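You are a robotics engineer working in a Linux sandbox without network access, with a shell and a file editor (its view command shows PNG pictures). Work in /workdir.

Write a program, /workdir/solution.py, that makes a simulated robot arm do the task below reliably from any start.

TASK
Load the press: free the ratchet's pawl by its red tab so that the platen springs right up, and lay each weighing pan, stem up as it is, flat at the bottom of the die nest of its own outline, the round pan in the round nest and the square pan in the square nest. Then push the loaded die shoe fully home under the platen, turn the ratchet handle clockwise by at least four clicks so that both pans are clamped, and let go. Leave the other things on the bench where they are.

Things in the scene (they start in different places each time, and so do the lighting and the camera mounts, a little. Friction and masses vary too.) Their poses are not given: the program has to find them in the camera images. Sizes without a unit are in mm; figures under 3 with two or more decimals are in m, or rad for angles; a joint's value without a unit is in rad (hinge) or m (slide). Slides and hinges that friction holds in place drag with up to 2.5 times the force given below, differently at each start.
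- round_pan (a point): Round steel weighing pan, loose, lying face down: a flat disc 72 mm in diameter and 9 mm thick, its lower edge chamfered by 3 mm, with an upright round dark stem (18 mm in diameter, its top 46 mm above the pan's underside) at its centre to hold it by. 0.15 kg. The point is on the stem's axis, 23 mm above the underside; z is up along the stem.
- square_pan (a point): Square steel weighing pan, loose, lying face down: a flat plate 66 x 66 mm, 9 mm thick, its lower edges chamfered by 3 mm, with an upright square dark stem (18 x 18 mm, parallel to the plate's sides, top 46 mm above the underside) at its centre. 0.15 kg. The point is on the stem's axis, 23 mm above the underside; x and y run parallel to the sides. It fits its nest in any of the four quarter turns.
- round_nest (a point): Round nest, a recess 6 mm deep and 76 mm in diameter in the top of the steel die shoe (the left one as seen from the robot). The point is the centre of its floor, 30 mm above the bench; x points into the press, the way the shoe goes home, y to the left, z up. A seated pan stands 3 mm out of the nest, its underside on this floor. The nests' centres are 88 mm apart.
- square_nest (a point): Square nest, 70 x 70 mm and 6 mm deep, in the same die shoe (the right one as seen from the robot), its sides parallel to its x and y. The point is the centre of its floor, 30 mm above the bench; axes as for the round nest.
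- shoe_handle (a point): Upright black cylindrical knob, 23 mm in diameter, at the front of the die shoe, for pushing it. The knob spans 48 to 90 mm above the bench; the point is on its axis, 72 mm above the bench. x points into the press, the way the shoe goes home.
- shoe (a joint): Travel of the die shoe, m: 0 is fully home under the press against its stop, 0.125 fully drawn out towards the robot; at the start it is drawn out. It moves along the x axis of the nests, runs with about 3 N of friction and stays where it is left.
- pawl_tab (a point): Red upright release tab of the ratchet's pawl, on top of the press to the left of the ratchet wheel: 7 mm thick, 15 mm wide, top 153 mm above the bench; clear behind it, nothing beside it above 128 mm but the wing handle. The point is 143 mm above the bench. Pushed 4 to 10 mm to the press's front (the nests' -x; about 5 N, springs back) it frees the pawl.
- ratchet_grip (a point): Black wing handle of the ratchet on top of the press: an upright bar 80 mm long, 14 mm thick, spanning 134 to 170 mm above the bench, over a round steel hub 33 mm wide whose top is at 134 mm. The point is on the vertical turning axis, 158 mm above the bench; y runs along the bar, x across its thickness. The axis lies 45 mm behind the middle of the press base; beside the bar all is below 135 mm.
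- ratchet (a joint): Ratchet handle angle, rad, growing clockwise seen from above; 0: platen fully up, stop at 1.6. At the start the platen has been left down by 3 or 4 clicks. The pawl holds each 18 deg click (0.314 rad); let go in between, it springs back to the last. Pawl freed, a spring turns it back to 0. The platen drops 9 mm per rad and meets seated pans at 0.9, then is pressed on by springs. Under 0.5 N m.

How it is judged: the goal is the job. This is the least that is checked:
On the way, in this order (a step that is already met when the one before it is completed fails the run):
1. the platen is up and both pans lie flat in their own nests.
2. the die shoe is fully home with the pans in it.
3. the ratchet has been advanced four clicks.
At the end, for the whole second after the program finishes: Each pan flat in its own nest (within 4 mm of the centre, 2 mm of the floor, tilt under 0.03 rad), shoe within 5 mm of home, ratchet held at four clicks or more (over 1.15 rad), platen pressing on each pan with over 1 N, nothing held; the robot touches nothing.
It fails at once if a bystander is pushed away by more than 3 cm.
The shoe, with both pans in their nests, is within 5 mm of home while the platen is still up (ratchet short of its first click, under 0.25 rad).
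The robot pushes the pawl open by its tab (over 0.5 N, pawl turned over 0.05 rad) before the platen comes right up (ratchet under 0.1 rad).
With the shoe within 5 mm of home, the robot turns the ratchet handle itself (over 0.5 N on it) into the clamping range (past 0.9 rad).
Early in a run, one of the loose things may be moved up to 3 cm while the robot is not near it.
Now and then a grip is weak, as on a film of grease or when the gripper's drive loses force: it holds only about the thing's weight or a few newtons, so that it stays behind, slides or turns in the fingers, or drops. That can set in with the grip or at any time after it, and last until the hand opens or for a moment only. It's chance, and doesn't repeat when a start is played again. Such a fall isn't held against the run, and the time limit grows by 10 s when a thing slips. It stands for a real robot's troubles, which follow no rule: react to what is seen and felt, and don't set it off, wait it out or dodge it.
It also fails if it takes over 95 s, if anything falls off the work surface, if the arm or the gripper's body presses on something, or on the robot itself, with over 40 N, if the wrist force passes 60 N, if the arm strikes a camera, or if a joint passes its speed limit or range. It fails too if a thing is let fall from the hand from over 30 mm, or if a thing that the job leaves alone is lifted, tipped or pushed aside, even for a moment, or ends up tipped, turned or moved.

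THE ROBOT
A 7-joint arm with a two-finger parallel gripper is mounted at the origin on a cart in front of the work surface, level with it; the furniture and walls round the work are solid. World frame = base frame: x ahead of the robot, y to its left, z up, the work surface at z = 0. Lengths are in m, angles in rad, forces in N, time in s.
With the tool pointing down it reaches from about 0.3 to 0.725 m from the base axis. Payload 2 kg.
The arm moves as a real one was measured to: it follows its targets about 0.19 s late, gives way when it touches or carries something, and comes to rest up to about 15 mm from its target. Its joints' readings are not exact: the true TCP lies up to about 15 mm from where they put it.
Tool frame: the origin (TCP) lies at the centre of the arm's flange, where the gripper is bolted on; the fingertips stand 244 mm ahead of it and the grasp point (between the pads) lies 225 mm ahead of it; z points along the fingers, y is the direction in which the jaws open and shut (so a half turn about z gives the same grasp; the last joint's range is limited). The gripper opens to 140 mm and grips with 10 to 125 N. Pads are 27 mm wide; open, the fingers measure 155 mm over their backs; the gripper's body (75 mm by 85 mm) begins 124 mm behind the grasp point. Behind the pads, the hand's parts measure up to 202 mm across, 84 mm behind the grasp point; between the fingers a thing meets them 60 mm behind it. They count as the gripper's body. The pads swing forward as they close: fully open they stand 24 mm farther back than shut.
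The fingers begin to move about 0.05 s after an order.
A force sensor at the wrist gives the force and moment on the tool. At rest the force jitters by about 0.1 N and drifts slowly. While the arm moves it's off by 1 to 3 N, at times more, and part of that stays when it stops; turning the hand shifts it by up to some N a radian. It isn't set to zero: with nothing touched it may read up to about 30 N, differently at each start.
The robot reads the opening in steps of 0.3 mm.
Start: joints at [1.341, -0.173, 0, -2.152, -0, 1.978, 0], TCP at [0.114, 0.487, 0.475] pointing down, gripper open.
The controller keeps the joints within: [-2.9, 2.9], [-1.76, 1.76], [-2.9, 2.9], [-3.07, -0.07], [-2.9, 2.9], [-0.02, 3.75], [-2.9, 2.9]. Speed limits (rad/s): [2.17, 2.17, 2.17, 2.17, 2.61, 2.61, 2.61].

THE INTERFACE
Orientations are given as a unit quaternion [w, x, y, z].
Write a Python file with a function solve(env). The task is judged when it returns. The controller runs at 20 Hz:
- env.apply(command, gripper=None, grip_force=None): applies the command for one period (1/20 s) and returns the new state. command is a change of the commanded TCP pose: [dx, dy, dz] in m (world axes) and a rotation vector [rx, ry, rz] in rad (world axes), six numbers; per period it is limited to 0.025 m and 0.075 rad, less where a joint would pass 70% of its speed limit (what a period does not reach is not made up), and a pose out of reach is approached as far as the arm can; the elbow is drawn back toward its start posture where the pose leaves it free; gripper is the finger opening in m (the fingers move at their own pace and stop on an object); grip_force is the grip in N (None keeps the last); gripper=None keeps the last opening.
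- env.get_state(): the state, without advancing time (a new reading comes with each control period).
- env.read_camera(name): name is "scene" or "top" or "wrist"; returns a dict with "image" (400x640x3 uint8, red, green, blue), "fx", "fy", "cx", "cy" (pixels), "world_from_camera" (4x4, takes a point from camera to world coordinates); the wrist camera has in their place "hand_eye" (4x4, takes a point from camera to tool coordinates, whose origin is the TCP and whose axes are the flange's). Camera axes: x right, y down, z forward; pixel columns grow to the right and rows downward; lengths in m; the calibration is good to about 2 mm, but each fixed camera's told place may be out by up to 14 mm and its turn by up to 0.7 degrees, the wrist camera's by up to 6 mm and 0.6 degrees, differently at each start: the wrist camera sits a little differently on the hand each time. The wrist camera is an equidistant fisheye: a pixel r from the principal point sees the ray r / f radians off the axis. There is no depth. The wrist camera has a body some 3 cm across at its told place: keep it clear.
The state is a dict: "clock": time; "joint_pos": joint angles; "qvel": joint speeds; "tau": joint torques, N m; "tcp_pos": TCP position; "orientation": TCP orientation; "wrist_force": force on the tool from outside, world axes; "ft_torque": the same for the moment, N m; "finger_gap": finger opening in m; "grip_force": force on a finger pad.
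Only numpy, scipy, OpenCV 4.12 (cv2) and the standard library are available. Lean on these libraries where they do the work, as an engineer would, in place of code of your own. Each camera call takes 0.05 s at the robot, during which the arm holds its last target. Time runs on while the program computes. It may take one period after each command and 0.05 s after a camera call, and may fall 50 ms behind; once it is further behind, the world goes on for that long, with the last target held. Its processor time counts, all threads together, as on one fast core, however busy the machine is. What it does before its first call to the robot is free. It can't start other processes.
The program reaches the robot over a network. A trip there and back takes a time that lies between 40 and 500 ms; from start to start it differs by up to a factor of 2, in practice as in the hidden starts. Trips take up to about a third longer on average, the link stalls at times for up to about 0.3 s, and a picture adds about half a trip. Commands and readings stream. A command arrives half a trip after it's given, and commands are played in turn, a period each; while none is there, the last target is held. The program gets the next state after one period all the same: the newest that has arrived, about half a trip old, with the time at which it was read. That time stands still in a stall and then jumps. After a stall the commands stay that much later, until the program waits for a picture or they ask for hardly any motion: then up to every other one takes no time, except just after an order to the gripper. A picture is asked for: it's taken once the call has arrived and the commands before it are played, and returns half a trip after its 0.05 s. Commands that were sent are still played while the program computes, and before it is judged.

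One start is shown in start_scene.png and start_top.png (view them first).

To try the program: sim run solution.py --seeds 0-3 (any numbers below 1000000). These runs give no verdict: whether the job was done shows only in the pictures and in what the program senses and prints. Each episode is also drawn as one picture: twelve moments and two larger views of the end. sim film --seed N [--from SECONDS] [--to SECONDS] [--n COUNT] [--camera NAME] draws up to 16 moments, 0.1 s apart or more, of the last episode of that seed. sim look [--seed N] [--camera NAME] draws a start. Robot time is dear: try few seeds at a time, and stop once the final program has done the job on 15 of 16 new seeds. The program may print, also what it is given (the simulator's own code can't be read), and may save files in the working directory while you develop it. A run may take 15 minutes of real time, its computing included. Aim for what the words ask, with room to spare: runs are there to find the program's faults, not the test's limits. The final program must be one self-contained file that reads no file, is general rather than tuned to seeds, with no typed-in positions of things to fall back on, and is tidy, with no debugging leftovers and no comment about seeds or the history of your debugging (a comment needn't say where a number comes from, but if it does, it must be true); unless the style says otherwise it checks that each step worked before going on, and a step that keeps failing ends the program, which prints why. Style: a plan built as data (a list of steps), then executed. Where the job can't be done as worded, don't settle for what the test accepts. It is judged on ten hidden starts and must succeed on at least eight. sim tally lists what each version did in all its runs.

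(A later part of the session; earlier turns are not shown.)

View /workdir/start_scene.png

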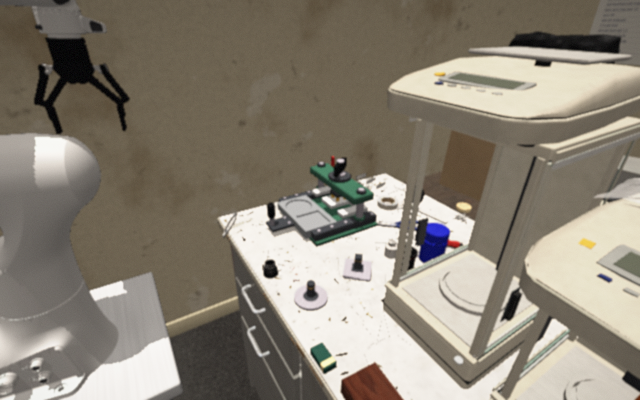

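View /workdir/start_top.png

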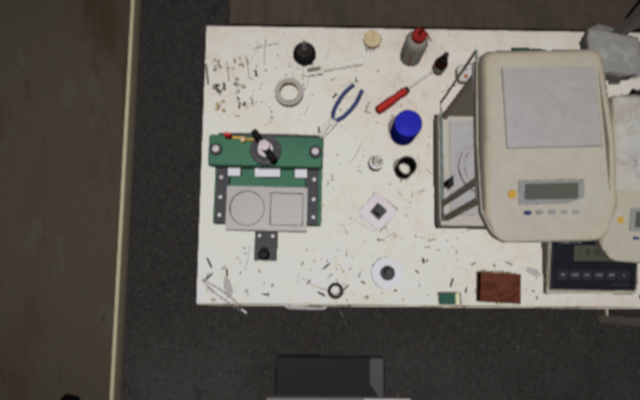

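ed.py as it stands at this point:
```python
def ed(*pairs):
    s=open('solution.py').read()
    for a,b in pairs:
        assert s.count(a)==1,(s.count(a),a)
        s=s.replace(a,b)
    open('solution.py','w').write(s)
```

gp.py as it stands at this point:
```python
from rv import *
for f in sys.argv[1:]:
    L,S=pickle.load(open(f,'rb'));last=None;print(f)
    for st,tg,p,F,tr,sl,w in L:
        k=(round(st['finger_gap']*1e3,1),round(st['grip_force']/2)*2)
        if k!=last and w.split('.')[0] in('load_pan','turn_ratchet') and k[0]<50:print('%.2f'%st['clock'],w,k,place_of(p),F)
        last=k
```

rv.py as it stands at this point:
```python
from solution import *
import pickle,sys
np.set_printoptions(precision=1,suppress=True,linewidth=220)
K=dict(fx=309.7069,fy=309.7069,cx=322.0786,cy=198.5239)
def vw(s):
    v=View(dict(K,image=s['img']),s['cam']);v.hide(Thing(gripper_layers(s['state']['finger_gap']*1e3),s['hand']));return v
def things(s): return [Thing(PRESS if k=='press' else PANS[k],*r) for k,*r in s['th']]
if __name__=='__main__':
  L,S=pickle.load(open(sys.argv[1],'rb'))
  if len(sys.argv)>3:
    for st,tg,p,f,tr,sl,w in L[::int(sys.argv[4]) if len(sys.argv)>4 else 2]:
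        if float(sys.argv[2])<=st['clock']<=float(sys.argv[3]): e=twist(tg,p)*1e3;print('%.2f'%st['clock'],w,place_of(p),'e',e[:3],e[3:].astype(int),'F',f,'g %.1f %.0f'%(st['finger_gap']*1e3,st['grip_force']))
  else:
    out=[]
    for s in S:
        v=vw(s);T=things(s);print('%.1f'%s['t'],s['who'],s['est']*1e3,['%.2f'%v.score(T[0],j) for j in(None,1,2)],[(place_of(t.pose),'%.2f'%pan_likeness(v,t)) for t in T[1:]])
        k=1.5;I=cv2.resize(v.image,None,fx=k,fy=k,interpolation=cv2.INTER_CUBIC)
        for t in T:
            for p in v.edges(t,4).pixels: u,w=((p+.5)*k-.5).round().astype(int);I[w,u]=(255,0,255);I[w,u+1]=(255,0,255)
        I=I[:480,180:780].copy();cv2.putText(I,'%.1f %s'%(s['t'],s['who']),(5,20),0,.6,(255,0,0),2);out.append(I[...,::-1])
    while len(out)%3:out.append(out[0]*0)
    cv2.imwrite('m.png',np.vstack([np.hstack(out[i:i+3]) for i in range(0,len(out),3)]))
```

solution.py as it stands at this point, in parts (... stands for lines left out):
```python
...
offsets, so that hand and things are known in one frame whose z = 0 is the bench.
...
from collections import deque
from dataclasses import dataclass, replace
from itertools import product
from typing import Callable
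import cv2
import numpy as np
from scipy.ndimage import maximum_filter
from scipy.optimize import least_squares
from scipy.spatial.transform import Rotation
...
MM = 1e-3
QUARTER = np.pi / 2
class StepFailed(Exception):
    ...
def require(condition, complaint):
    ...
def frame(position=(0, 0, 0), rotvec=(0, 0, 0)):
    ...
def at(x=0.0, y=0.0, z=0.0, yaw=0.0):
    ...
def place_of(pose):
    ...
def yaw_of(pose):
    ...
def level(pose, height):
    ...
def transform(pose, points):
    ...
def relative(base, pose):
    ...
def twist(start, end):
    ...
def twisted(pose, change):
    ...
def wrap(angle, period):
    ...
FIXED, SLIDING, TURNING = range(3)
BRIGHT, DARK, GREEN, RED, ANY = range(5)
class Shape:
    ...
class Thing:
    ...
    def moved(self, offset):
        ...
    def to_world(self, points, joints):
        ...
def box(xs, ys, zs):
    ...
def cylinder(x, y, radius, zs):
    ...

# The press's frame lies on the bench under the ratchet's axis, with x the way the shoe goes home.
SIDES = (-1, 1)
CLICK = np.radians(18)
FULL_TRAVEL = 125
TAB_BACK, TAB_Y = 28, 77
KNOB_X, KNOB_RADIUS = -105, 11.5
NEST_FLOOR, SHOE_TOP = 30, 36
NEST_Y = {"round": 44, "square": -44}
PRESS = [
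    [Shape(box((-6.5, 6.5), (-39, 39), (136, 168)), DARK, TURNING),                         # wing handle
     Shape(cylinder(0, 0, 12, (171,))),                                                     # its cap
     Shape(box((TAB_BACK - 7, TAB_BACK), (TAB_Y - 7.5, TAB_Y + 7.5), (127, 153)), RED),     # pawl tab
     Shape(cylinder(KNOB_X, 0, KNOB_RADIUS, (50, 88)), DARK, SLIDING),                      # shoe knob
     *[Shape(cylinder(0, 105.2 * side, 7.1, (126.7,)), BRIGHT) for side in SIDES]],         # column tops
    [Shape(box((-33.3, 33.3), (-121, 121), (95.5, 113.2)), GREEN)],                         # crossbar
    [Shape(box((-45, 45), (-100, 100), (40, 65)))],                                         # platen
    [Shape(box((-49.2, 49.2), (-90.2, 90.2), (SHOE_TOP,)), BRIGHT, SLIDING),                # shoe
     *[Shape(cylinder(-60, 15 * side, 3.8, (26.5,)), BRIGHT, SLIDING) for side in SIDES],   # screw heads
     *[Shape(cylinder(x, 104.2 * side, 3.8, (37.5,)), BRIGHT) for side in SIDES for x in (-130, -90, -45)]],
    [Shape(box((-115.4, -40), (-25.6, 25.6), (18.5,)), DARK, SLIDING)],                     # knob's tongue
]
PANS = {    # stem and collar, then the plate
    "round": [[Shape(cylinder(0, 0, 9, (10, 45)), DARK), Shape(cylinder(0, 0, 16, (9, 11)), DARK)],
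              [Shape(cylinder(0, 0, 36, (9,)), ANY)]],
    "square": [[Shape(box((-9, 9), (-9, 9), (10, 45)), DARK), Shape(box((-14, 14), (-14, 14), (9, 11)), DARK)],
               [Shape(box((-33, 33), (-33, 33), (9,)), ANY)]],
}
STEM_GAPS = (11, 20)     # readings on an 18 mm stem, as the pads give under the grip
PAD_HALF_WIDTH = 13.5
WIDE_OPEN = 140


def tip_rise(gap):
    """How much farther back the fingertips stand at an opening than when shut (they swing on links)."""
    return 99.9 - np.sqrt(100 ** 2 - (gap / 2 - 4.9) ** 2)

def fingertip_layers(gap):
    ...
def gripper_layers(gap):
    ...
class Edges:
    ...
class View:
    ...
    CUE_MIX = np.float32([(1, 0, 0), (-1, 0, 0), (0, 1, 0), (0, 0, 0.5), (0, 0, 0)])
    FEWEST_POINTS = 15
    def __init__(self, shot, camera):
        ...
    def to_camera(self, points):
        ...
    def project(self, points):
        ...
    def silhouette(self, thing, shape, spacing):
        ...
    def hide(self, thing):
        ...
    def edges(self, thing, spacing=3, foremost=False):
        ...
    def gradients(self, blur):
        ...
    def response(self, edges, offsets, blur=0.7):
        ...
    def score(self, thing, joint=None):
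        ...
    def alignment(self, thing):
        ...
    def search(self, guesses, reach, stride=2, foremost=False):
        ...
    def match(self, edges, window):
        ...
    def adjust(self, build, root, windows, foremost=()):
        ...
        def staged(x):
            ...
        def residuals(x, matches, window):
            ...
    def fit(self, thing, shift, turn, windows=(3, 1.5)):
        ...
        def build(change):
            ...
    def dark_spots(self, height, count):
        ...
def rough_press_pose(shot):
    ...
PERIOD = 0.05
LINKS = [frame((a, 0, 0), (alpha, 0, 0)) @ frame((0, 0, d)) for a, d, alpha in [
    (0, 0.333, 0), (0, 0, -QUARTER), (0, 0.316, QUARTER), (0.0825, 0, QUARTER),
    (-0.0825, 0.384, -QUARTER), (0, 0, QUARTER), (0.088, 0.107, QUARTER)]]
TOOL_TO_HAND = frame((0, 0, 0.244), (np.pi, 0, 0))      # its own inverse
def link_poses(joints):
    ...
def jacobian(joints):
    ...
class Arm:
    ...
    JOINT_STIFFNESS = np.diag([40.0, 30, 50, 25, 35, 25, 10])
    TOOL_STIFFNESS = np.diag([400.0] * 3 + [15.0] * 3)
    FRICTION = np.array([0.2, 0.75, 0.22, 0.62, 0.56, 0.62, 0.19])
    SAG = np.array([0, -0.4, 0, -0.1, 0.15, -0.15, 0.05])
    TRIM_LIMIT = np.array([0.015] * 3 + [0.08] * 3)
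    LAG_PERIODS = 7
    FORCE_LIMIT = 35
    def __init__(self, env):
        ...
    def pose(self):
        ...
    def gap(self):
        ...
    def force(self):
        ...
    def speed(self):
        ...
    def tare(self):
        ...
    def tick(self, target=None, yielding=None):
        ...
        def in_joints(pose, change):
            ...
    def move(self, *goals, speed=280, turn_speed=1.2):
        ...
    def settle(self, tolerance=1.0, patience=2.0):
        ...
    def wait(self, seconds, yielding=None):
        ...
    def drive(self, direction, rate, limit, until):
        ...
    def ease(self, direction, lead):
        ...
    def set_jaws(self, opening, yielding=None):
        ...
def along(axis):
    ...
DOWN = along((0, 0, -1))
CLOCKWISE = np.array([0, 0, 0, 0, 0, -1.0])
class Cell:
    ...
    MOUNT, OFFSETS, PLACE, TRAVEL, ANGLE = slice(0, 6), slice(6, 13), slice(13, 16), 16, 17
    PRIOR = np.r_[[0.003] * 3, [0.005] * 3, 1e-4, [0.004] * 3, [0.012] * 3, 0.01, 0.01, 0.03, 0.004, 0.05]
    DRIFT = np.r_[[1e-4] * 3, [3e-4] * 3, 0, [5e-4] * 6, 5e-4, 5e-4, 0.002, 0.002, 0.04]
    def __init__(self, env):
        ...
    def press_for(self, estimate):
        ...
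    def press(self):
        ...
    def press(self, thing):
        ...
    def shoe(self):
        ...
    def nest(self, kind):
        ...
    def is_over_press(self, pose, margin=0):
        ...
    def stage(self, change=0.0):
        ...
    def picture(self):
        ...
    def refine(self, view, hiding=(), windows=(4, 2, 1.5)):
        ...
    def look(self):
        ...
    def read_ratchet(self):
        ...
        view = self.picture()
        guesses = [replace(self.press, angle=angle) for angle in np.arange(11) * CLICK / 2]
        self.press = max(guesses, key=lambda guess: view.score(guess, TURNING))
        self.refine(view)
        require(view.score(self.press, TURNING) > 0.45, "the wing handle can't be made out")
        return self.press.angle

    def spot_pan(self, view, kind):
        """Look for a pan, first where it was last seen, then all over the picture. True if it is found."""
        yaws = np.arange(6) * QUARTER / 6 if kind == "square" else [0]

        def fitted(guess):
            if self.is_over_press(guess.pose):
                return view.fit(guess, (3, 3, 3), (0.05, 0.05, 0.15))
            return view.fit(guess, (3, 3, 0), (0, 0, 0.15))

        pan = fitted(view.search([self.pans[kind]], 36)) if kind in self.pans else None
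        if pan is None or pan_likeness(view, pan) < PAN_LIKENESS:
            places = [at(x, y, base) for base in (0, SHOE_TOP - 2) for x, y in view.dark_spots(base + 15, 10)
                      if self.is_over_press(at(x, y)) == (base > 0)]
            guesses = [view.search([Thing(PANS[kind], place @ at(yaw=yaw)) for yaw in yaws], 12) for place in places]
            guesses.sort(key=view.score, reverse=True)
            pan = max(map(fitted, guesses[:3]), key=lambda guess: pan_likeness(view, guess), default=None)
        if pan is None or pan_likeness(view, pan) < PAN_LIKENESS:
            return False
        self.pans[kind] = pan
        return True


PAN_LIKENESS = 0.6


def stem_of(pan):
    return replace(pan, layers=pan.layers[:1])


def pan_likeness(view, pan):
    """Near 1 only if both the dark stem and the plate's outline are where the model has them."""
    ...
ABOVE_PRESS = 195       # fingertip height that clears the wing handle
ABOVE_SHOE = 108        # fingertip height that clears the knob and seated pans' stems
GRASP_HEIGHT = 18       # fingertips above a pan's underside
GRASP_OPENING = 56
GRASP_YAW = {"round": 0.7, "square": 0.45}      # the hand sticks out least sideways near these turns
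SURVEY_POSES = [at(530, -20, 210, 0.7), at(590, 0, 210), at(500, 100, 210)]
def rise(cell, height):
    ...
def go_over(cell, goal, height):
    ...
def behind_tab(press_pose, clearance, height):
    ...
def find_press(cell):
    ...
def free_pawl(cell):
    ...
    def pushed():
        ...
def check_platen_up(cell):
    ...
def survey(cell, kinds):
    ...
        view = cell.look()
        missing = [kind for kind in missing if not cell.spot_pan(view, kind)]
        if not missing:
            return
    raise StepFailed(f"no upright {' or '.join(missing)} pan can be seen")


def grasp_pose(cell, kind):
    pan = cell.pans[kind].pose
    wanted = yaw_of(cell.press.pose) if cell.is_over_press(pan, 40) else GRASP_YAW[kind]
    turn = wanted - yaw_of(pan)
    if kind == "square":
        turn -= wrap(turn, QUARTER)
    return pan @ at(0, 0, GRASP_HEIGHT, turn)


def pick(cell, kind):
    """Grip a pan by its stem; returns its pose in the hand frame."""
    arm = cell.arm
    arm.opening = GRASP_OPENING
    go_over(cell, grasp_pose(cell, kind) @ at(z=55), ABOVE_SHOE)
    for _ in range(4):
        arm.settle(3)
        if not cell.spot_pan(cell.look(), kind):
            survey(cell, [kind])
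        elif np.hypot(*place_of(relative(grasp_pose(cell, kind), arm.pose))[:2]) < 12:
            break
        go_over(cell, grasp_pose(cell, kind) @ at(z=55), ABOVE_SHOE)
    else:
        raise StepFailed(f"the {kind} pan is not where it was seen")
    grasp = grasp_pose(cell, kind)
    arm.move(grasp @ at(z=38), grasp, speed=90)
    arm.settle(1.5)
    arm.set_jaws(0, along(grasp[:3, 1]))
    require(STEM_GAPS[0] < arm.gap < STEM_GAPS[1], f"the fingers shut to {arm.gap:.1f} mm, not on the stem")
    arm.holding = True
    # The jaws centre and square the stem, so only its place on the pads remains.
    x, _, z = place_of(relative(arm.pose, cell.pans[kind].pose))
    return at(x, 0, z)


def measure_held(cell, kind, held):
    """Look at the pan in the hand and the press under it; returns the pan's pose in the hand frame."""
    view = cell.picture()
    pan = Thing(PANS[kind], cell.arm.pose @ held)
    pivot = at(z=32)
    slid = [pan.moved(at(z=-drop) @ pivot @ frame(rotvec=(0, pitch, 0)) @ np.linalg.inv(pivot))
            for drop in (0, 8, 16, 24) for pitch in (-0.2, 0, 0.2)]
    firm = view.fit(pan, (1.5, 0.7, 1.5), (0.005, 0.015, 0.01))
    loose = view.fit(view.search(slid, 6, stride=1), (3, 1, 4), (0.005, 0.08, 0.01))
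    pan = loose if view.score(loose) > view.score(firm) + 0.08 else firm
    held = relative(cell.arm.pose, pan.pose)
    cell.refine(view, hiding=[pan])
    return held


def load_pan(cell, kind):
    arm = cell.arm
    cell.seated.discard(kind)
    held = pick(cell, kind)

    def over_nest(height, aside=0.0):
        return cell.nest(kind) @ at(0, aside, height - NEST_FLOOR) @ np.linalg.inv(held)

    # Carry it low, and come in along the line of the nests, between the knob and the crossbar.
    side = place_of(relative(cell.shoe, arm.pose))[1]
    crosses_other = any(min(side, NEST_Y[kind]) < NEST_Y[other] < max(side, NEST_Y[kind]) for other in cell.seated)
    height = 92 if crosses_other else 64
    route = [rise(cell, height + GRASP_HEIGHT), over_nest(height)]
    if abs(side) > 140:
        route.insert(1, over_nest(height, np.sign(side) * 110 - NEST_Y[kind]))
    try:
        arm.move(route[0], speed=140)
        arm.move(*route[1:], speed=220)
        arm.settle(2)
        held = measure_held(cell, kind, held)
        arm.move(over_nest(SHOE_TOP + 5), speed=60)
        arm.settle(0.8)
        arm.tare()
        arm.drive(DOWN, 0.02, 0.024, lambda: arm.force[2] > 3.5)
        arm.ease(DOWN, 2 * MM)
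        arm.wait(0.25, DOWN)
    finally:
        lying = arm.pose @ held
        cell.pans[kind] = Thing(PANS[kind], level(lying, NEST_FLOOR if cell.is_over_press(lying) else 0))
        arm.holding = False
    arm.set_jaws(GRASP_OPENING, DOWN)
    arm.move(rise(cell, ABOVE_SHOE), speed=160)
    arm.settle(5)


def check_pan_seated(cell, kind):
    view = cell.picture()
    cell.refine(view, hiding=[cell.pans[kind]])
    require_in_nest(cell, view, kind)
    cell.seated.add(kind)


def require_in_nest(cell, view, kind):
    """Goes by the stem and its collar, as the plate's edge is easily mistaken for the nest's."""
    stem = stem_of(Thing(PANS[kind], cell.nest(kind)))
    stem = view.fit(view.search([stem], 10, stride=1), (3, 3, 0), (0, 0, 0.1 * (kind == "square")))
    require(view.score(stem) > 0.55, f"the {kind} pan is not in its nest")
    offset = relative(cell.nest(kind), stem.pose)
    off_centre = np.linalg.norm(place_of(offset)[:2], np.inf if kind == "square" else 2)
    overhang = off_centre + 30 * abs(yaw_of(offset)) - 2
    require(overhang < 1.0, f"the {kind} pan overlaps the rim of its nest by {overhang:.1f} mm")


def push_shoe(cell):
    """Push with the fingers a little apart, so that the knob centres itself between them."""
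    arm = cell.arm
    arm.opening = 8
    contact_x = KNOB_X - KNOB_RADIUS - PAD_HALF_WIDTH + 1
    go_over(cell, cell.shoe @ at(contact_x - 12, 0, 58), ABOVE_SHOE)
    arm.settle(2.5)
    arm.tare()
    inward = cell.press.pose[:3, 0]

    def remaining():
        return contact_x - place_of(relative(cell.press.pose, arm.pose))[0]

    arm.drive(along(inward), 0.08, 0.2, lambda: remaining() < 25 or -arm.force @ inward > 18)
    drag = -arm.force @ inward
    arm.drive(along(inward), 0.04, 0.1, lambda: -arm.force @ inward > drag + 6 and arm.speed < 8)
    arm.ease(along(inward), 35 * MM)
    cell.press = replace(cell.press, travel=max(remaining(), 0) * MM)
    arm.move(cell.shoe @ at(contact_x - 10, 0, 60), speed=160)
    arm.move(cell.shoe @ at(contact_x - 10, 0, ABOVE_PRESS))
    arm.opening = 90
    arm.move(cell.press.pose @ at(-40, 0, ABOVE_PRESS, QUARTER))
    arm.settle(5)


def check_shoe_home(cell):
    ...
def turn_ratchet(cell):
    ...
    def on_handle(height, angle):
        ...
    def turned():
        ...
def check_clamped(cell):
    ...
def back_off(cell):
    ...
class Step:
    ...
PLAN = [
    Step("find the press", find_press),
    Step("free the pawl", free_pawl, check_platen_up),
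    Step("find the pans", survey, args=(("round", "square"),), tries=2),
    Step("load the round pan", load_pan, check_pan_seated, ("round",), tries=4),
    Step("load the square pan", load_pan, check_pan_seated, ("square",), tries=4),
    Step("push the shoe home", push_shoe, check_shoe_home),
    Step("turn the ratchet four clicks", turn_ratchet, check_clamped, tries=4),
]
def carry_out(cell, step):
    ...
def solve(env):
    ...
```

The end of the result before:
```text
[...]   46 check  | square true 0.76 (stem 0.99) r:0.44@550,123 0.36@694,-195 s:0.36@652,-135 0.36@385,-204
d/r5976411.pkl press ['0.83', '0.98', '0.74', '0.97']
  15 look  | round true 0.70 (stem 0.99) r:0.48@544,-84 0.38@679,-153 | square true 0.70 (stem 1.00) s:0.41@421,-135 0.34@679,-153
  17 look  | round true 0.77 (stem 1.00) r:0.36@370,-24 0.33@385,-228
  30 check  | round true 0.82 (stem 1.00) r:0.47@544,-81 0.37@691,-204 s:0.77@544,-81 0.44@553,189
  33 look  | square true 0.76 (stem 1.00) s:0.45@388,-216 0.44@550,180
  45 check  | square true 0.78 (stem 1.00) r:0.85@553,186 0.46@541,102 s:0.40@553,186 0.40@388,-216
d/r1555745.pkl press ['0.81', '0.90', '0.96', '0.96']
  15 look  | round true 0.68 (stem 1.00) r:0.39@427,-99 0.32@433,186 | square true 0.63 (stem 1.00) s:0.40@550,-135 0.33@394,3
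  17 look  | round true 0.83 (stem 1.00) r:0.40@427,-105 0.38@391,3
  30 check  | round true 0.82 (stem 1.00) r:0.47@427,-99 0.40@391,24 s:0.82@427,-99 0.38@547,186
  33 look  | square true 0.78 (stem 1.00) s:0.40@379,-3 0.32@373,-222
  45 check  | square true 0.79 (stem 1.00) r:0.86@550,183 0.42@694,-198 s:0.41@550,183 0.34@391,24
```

```bash
cd /workdir; python3 - <<'E'
from ed import ed
s=open('solution.py').read()
a=s.index('    def spot_pan(');b=s.index('def stem_of(')
ed((s[a:b],'''    def pan_guesses(self, view, kind):
        """Batches of rough fits of a pan: near its last place, flat anywhere, then leaning on the press."""
        turns = [at(yaw=yaw) for yaw in np.arange(6 if kind == "square" else 1) * QUARTER / 6]

        def near(poses, reach):
            return view.search([Thing(PANS[kind], pose @ turn) for pose in poses for turn in turns], reach)

        if kind in self.pans:
            yield [view.search([self.pans[kind]], 36)]
        yield [near([at(x, y, base)], 12) for base in (0, SHOE_TOP - 2) for x, y in view.dark_spots(base + 15, 10)
               if self.is_over_press(at(x, y)) == (base > 0)]
        spots = [at(x, y, 0, yaw_of(self.press.pose)) for x, y in view.dark_spots(SHOE_TOP, 10)]
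        yield [near([spot @ frame((0, 0, height * MM), np.multiply(axis, tilt))], 18)
               for spot in [spot for spot in spots if self.is_over_press(spot, 45)][:3]
               for tilt, height in ((0.3, 25), (0.55, 17), (0.8, 24)) for axis in ((1, 0, 0), (0, 1, 0), (0, -1, 0))]

    def spot_pan(self, view, kind):
        """Look for a pan in a picture and note its pose. True if it is found."""
        def fitted(guess):
            lying_on_bench = abs(place_of(guess.pose)[2]) < 0.1
            if lying_on_bench:
                return view.fit(guess, (3, 3, 0), (0, 0, 0.15))
            return view.fit(guess, (3, 3, 3), (0.07, 0.07, 0.15))

        for guesses in self.pan_guesses(view, kind):
            fits = [fitted(guess) for guess in sorted(guesses, key=view.score)[-4:]]
            likeness = [pan_likeness(view, pan) for pan in fits]
            if max(likeness, default=0) > 0.53:
                self.pans[kind] = fits[np.argmax(likeness)]
                return True
        return False


'''))
s=open('solution.py').read()
a=s.index('def grasp_pose(');b=s.index('def measure_held(')
c=s.index('def check_pan_seated(');d=s.index('def push_shoe(')
ed((s[a:b],'''def grasp_pose(cell, kind):
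    """An upright hand round the stem; a pan that leans is righted as the jaws shut."""
    pan = cell.pans[kind].pose
    yaw = yaw_of(cell.press.pose) if cell.is_over_press(pan, 45) else GRASP_YAW[kind]
    if kind == "square":
        yaw += wrap(yaw_of(pan) - yaw, QUARTER)
    x, y, _ = place_of(pan @ STEM_GRIP)
    return at(x, y, place_of(pan)[2] + GRASP_HEIGHT, yaw)


def hover_over_pan(cell, kind):
    """Bring the open hand over a pan, which may have moved since it was seen; returns the last picture."""
    arm = cell.arm
    arm.opening = GRASP_OPENING
    for _ in range(4):
        go_over(cell, grasp_pose(cell, kind) @ at(z=55), ABOVE_SHOE)
        arm.settle(4)
        view = cell.look()
        if not cell.spot_pan(view, kind):
            survey(cell, [kind])
        elif np.hypot(*place_of(relative(grasp_pose(cell, kind), arm.pose))[:2]) < 12:
            return view
    raise StepFailed(f"the {kind} pan is not where it was seen")


def grip_pan(cell, kind):
    """Grip a pan by its stem; returns its pose in the hand frame."""
    arm = cell.arm
    grasp = grasp_pose(cell, kind)
    arm.tare()
    arm.move(grasp @ at(z=38), grasp, speed=90)
    arm.settle(2)
    arm.set_jaws(0, along(grasp[:3, 1]))
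    require(STEM_GAPS[0] < arm.gap < STEM_GAPS[1], f"the fingers shut to {arm.gap:.1f} mm, not on the stem")
    arm.holding = True
    # The jaws centre and square the stem, so only its place and lean along the pads remain.
    stem = relative(arm.pose, cell.pans[kind].pose @ STEM_GRIP)
    lean = np.arctan2(stem[0, 2], stem[2, 2])
    return frame(stem[:3, 3] * (1, 0, 1), (0, lean, 0)) @ np.linalg.inv(STEM_GRIP)


'''),
(s[c:d],'''def check_pan_seated(cell, kind):
    view = cell.picture()
    cell.refine(view, hiding=[cell.pans[kind]])
    require(is_in_nest(cell, view, kind), f"the {kind} pan does not lie within the rim of its nest")
    cell.seated.add(kind)


def is_in_nest(cell, view, kind):
    """Goes by the stem and its collar, as the plate's edge is easily mistaken for the nest's."""
    stem = stem_of(Thing(PANS[kind], cell.nest(kind)))
    stem = view.fit(view.search([stem], 10, stride=1), (3, 3, 0), (0, 0, 0.1 * (kind == "square")))
    offset = relative(cell.nest(kind), stem.pose)
    off_centre = np.linalg.norm(place_of(offset)[:2], np.inf if kind == "square" else 2)
    return view.score(stem) > 0.7 and off_centre + 30 * abs(yaw_of(offset)) < NEST_PLAY + 1


'''),
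("NEST_FLOOR, SHOE_TOP = 30, 36\n","NEST_FLOOR, SHOE_TOP = 30, 36\nNEST_PLAY = 2\n"),
("PAD_HALF_WIDTH = 13.5\n","STEM_GRIP = at(z=32)     # the middle of the gripped part of a stem, in its pan's frame\nPAD_HALF_WIDTH = 13.5\n"),
("    pivot = at(z=32)\n",""),
("@ pivot @ frame(rotvec=(0, pitch, 0)) @ np.linalg.inv(pivot))","@ STEM_GRIP @ frame(rotvec=(0, pitch, 0)) @ np.linalg.inv(STEM_GRIP))"),
("    cell.seated.discard(kind)\n    held = pick(cell, kind)\n","    view = hover_over_pan(cell, kind)\n    if cell.is_over_press(cell.pans[kind].pose) and is_in_nest(cell, view, kind):\n        return\n    held = grip_pan(cell, kind)\n"),
("0.02, 0.024,","0.02, 0.03,"),
)
E
cat >> hooks.py <<'E'
DROPS=[]
_t2=Arm.tick
def tick2(s,*a,**k):
    c=CELL[0]
    if s.holding and DROPS and len(c.seated)==DROPS[0][0] and place_of(s.pose)[2]>55 and place_of(relative(c.shoe,s.pose))[1]>DROPS[0][1]:
        print('   INJECT drop',DROPS.pop(0));s._n=3
    if getattr(s,'_n',0):
        s._n-=1;s.opening=21 if s._n else 0
    _t2(s,*a,**k)
Arm.tick=tick2
E
cat > inj.sh <<'E'
cat solution.py hooks.py > inject.py; echo "DROPS[:]=$2" >> inject.py; sim run inject.py --seeds $1
E
sh inj.sh 4 "[(0,-160),(1,-115)]"; sh inj.sh 5 "[(0,-50),(1,-150)]"
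```

```text
seed 4: ran (84.86 s, 3.82 s of it while the program computed)
  peaks (forces smoothed over 0.04 s; joint_speed as a share of its limit): {'wrist_N': 18.54, 'joint_speed': 0.51}
  printed:
      3.9 s  find the press: done
     12.7 s  free the pawl: done
       not spotted round
     17.4 s  find the pans: done
       INJECT drop (0, -160)
     24.4 s  load the round pan, try 1: the pan slipped out of the fingers
     32.1 s  load the round pan, try 2: the pan slipped out of the fingers
       held [  0.5   0.  -17.7] [  1.1  -0.1 -17.1] [-0.  -0.7  0. ] gap 14.9 grip 60
       release [1.3 0.3 0.4] [-0.  -0.2 -0.2] [-1.  -0.5  2.9]
       seated round [1.3 0.4] 0.0 deg score 1.00
     48.1 s  load the round pan: done
       INJECT drop (1, -115)
       held [ -0.5   0.  -18. ] [ -3.4  -1.7 -41.7] [0.  0.5 0.2] gap 12.6 grip 60
       release [ 1.1 -0.   4.8] [-0.1 -0.   0. ] [-1.  -0.2  3.6]
       seated square [ 1.1 -0.2] -0.3 deg score 1.00
     62.0 s  load the square pan: done
     72.9 s  push the shoe home: done
     83.2 s  turn the ratchet four clicks: done
    The press is loaded and clamped.
    d/r3182268.pkl
seed 4 drawn, picture: /workdir/pics/film_10_4.png
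1 run
seed 5: ran (75.52 s, 2.62 s of it while the program computed)
  peaks (forces smoothed over 0.04 s; joint_speed as a share of its limit): {'wrist_N': 17.94, 'joint_speed': 0.5}
  printed:
      4.3 s  find the press: done
     12.6 s  free the pawl: done
       not spotted round
     17.4 s  find the pans: done
       INJECT drop (0, -50)
     25.9 s  load the round pan, try 1: the pan slipped out of the fingers
       seated round [0.6 1.1] 0.0 deg score 1.00
       seated round [0.6 1. ] 0.0 deg score 0.98
     29.7 s  load the round pan: done
       INJECT drop (1, -150)
     37.5 s  load the square pan, try 1: the pan slipped out of the fingers
       held [ -0.6   0.  -17.9] [  0.   -0.3 -17.8] [ 0.  -0.8  0. ] gap 15.5 grip 61
       release [ 2.   0.2 -1.6] [ 0.1 -0.3 -0. ] [-0.2 -0.3  2.7]
       seated square [1.6 0.4] -0.2 deg score 1.00
     55.5 s  load the square pan: done
     65.0 s  push the shoe home: done
     74.0 s  turn the ratchet four clicks: done
    The press is loaded and clamped.
    d/r2480859.pkl
seed 5 drawn, picture: /workdir/pics/film_11_5.png
1 run
```

```bash
cd /workdir; python3 gp.py d/r3182268.pkl d/r2480859.pkl; python3 rv.py d/r2480859.pkl | cut -d']' -f2-; cp m.png m2.png;  python3 rv.py d/r3182268.pkl | cut -d']' -f2-; python3 - <<'E'
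from rv import *
o=[]
for f in ('d/r3182268.pkl','d/r2480859.pkl'):
    L,S=pickle.load(open(f,'rb'));v=vw(S[3]);t=things(S[4])[1];t=v.fit(t,(3,3,0),(0,0,0));print(pan_likeness(v,t),v.alignment(stem_of(t)),v.score(t),place_of(t.pose),v.dark_spots(15,10).tolist())
    o.append(cv2.resize(v.image[30:180,200:380],None,fx=5,fy=5,interpolation=cv2.INTER_NEAREST))
cv2.imwrite('m3.png',np.hstack(o)[...,::-1])
E
```

View /workdir/m.png

View /workdir/m3.png

```text
d/r3182268.pkl
d/r2480859.pkl
 ['0.82', '0.73', '0.85'] []
 ['0.80', '0.69', '0.96'] []
 ['0.81', '0.74', '0.93'] []
 ['0.80', '0.93', '0.00'] [(array([ 538.5, -110. ,    0. ]), '0.73')]
 ['0.79', '0.72', '0.00'] [(array([ 436.5, -162.4,    0. ]), '0.77')]
 ['0.04', '0.04', '0.00'] [(array([ 435.4, -162. ,    0. ]), '0.80')]
 ['0.91', '0.94', '0.00'] [(array([567.8, 217.3,  30.4]), '0.80')]
 ['0.89', '0.93', '0.00'] [(array([567.3, 216.8,  32.6]), '0.79'), (array([567.7, 216.9,  30. ]), '0.79')]
 ['0.89', '0.93', '0.00'] [(array([567.3, 216.8,  32.6]), '0.78'), (array([568.2, 216.9,  30. ]), '0.79')]
 ['0.55', '0.53', '0.00'] [(array([ 538.2, -110. ,    0. ]), '0.76')]
 ['0.81', '0.95', '0.00'] [(array([552.4,  -6.8,   0. ]), '0.79')]
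 ['0.79', '0.69', '0.00'] [(array([551.8,  -7.3,   0. ]), '0.79')]
 ['0.83', '0.93', '0.00'] [(array([560.1, 128.7,  61.8]), '0.80')]
 ['0.87', '0.91', '0.00'] [(array([562.9, 128.1,  30. ]), '0.73'), (array([562.6, 128.2,  30. ]), '0.73')]
 ['0.92', '0.98', '0.85'] []
 ['0.94', '0.98', '0.95'] []
 ['0.79', '0.63', '0.97'] []
 ['0.76', '0.59', '0.97'] []
 ['0.74', '0.62', '0.81'] []
 ['0.88', '0.98', '0.00'] [(array([ 551.1, -111.3,    0. ]), '0.69')]
 ['0.80', '0.76', '0.00'] [(array([415.1, -71.3,   0. ]), '0.74')]
 ['0.00', '0.00', '0.00'] [(array([412.6, -71. ,   0. ]), '0.85')]
 ['0.84', '0.96', '0.00'] [(array([532. ,  -6.8,   0. ]), '0.81')]
 ['0.85', '0.93', '0.00'] [(array([532.2,  -7.5,   0. ]), '0.85')]
 ['0.87', '0.94', '0.00'] [(array([532.1,  -6.7,   0. ]), '0.85')]
 ['0.83', '0.91', '0.00'] [(array([568.3, 204.6,  62.1]), '0.78')]
 ['0.86', '0.89', '0.00'] [(array([571.4, 203.9,  30. ]), '0.79'), (array([571.6, 204.2,  30. ]), '0.79')]
 ['0.53', '0.53', '0.00'] [(array([ 550.7, -110.8,    0. ]), '0.81')]
 ['0.79', '0.89', '0.00'] [(array([553.9, 116.5,  38.7]), '0.81')]
 ['0.85', '0.89', '0.00'] [(array([560.1, 116.3,  30. ]), '0.76'), (array([560.2, 116. ,  30. ]), '0.76')]
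 ['0.89', '0.89', '0.92'] []
 ['0.92', '0.92', '0.96'] []
0.7815841776264787 0.8224728107452393 0.8718067407608032 [413.8 -71.9   0. ] [[673, -303], [706, -336], [652, -138], [688, -153], [385, -18], [616, -291], [664, -87], [556, -105], [391, -213], [574, -315]]
0.5818837589639911 0.7825142741203308 0.7039273977279663 [ 436.2 -162.6    0. ] [[670, -300], [652, -141], [439, -159], [682, -162], [391, -9], [535, -105], [733, 111], [613, -288], [571, -291], [574, -321]]
```

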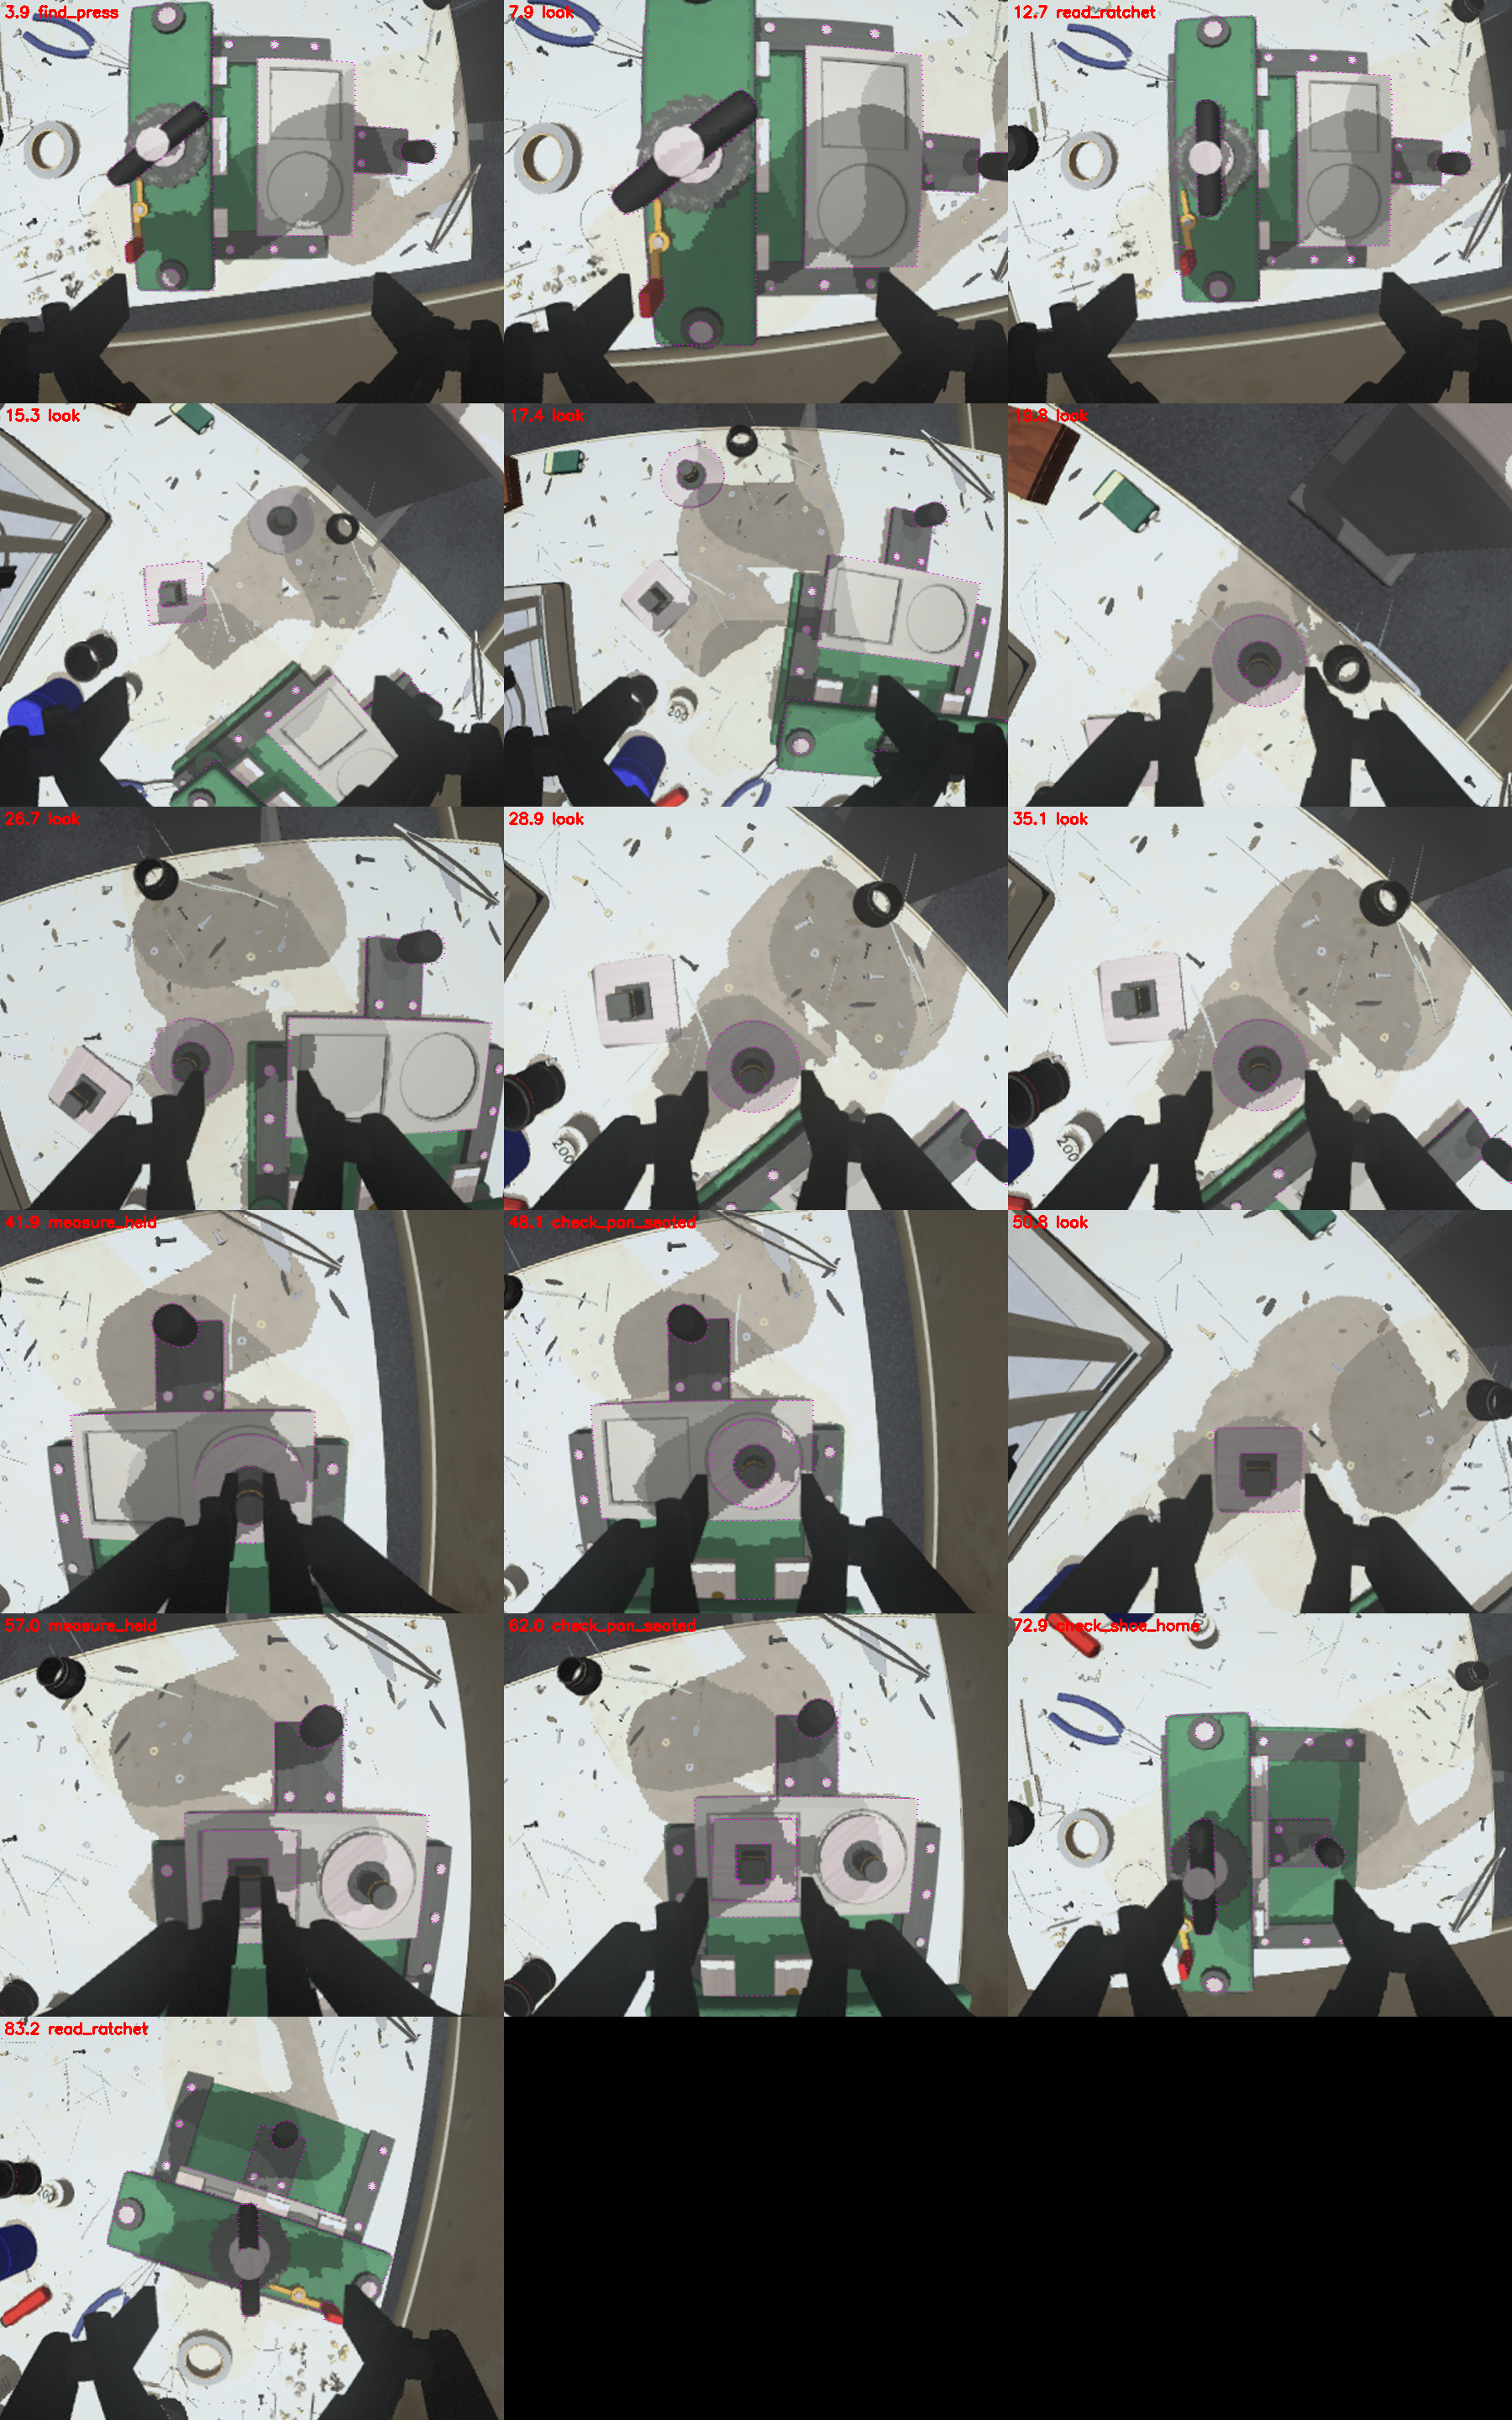

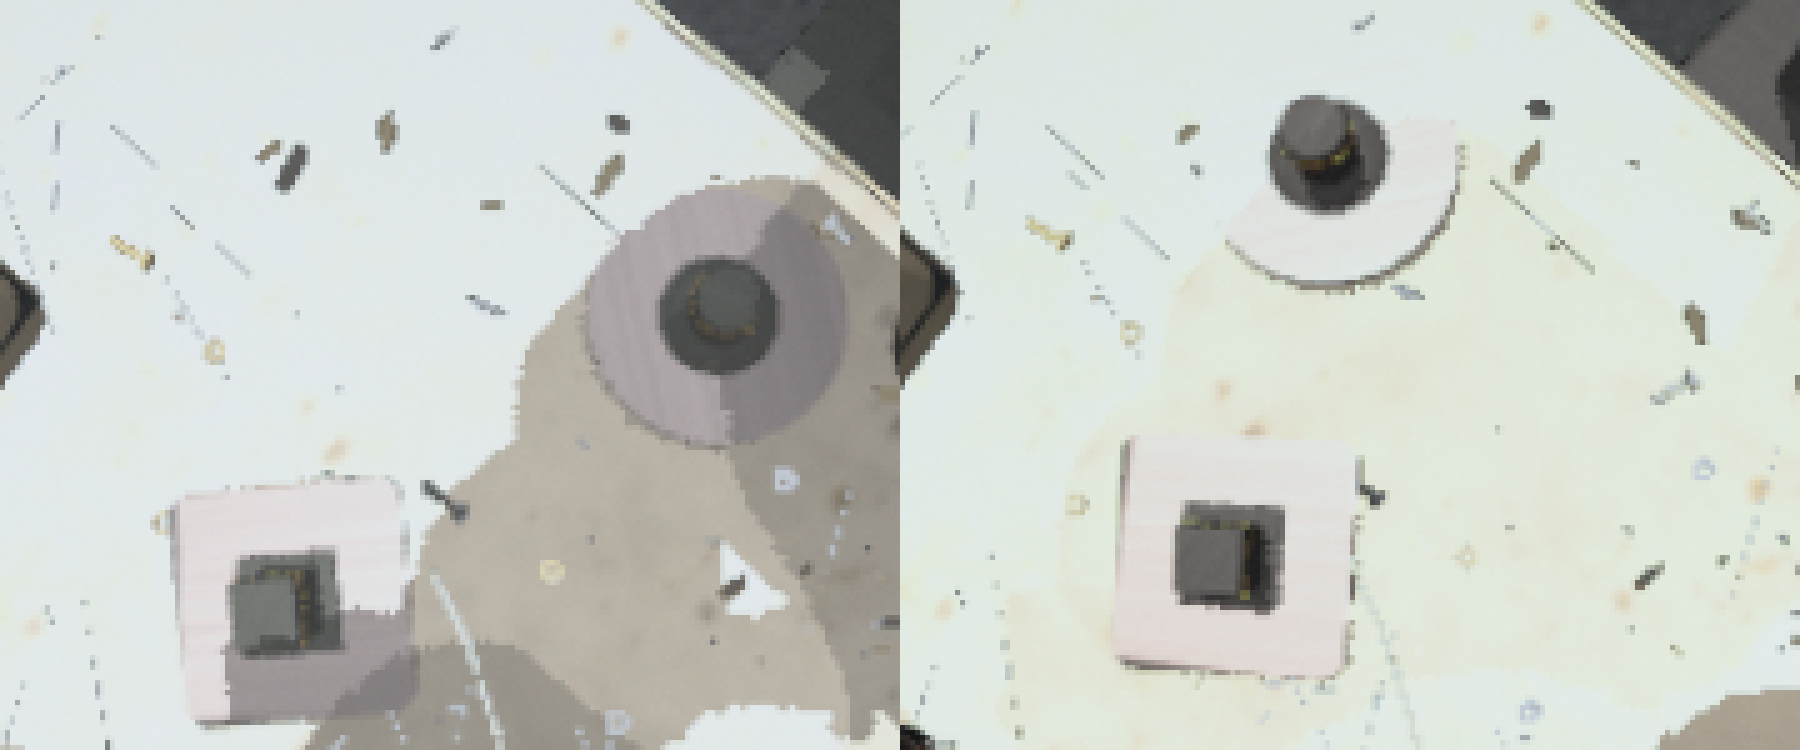

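```bash
cd /workdir; cat > mg2.py <<'E'
from rv import *
import glob
from multiprocessing import Pool
def one(f):
    L,S=pickle.load(open(f,'rb'));R=[]
    tr={}
    for s in S:
        for k,p,*_ in s['th'][1:]: tr.setdefault(k,p)
    for s in S[3:5]:
        v=vw(s)
        for i,(x,y) in enumerate(v.dark_spots(15,40)):
            for k in tr:
                g=v.fit(v.search([Thing(PANS[k],at(x,y,0,a)) for a in np.arange(6 if k=='square' else 1)*QUARTER/6],12),(3,3,0),(0,0,.15))
                a=v.alignment(stem_of(g));b=v.alignment(replace(g,layers=[[replace(q,cue=None) for q in g.layers[0]],g.layers[1]]))
                R.append((np.linalg.norm(place_of(g.pose)-place_of(tr[k]))<6,a,b,i,x,y,k=='round',s is S[3]))
    return R
R=np.array(sum(Pool(4).map(one,glob.glob('d/r*.pkl')),[]));np.set_printoptions(precision=2)
T,F=R[R[:,0]>0],R[R[:,0]==0];print(T[:,1:].min(0),T[:,1:].max(0),F[:,3].max());print(F[np.argsort(-F[:,1])[:12]])
for w in (.5,.6,.7,.8):
  for n,f in(('geo',lambda A:A[:,1]**w*A[:,2]**(1-w)),('lin',lambda A:A[:,1]*w+A[:,2]*(1-w))):print(w,n,np.sort(f(T))[:4],np.sort(f(F))[-4:])
E
OMP_NUM_THREADS=1 python3 mg2.py
```

```text
[   0.67    0.43    0.    415.   -159.      0.      0.  ] [  0.9    0.84  12.   556.   -66.     1.     1.  ] 39.0
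[[  0.     0.79   0.14   4.   391.    -9.     1.     1.  ]
 [  0.     0.79   0.12   6.   391.    -9.     1.     1.  ]
 [  0.     0.74   0.17   3.   394.     0.     1.     0.  ]
 [  0.     0.73   0.14   4.   394.     3.     1.     1.  ]
 [  0.     0.73   0.16   4.   391.     6.     1.     1.  ]
 [  0.     0.71   0.23   4.   385.   -18.     1.     1.  ]
 [  0.     0.7    0.18   2.   385.     3.     1.     0.  ]
 [  0.     0.67   0.2    0.   388.     6.     1.     0.  ]
 [  0.     0.67   0.1    7.   667.   -75.     1.     1.  ]
 [  0.     0.66   0.19   9.   370.   -24.     1.     0.  ]
 [  0.     0.66   0.05  15.   655.   -87.     1.     0.  ]
 [  0.     0.66   0.21   8.   670.   -90.     1.     1.  ]]
0.5 geo [0.58 0.61 0.63 0.65] [0.48 0.5  0.52 0.52]
0.5 lin [0.61 0.64 0.65 0.66] [0.5  0.5  0.52 0.53]
0.6 geo [0.62 0.65 0.66 0.67] [0.51 0.51 0.52 0.54]
0.6 lin [0.64 0.67 0.68 0.69] [0.52 0.52 0.53 0.54]
0.7 geo [0.65 0.69 0.69 0.7 ] [0.52 0.53 0.53 0.56]
0.7 lin [0.68 0.69 0.7  0.71] [0.57 0.57 0.59 0.59]
0.8 geo [0.69 0.69 0.71 0.72] [0.55 0.55 0.57 0.58]
0.8 lin [0.69 0.71 0.71 0.73] [0.62 0.63 0.65 0.66]
```

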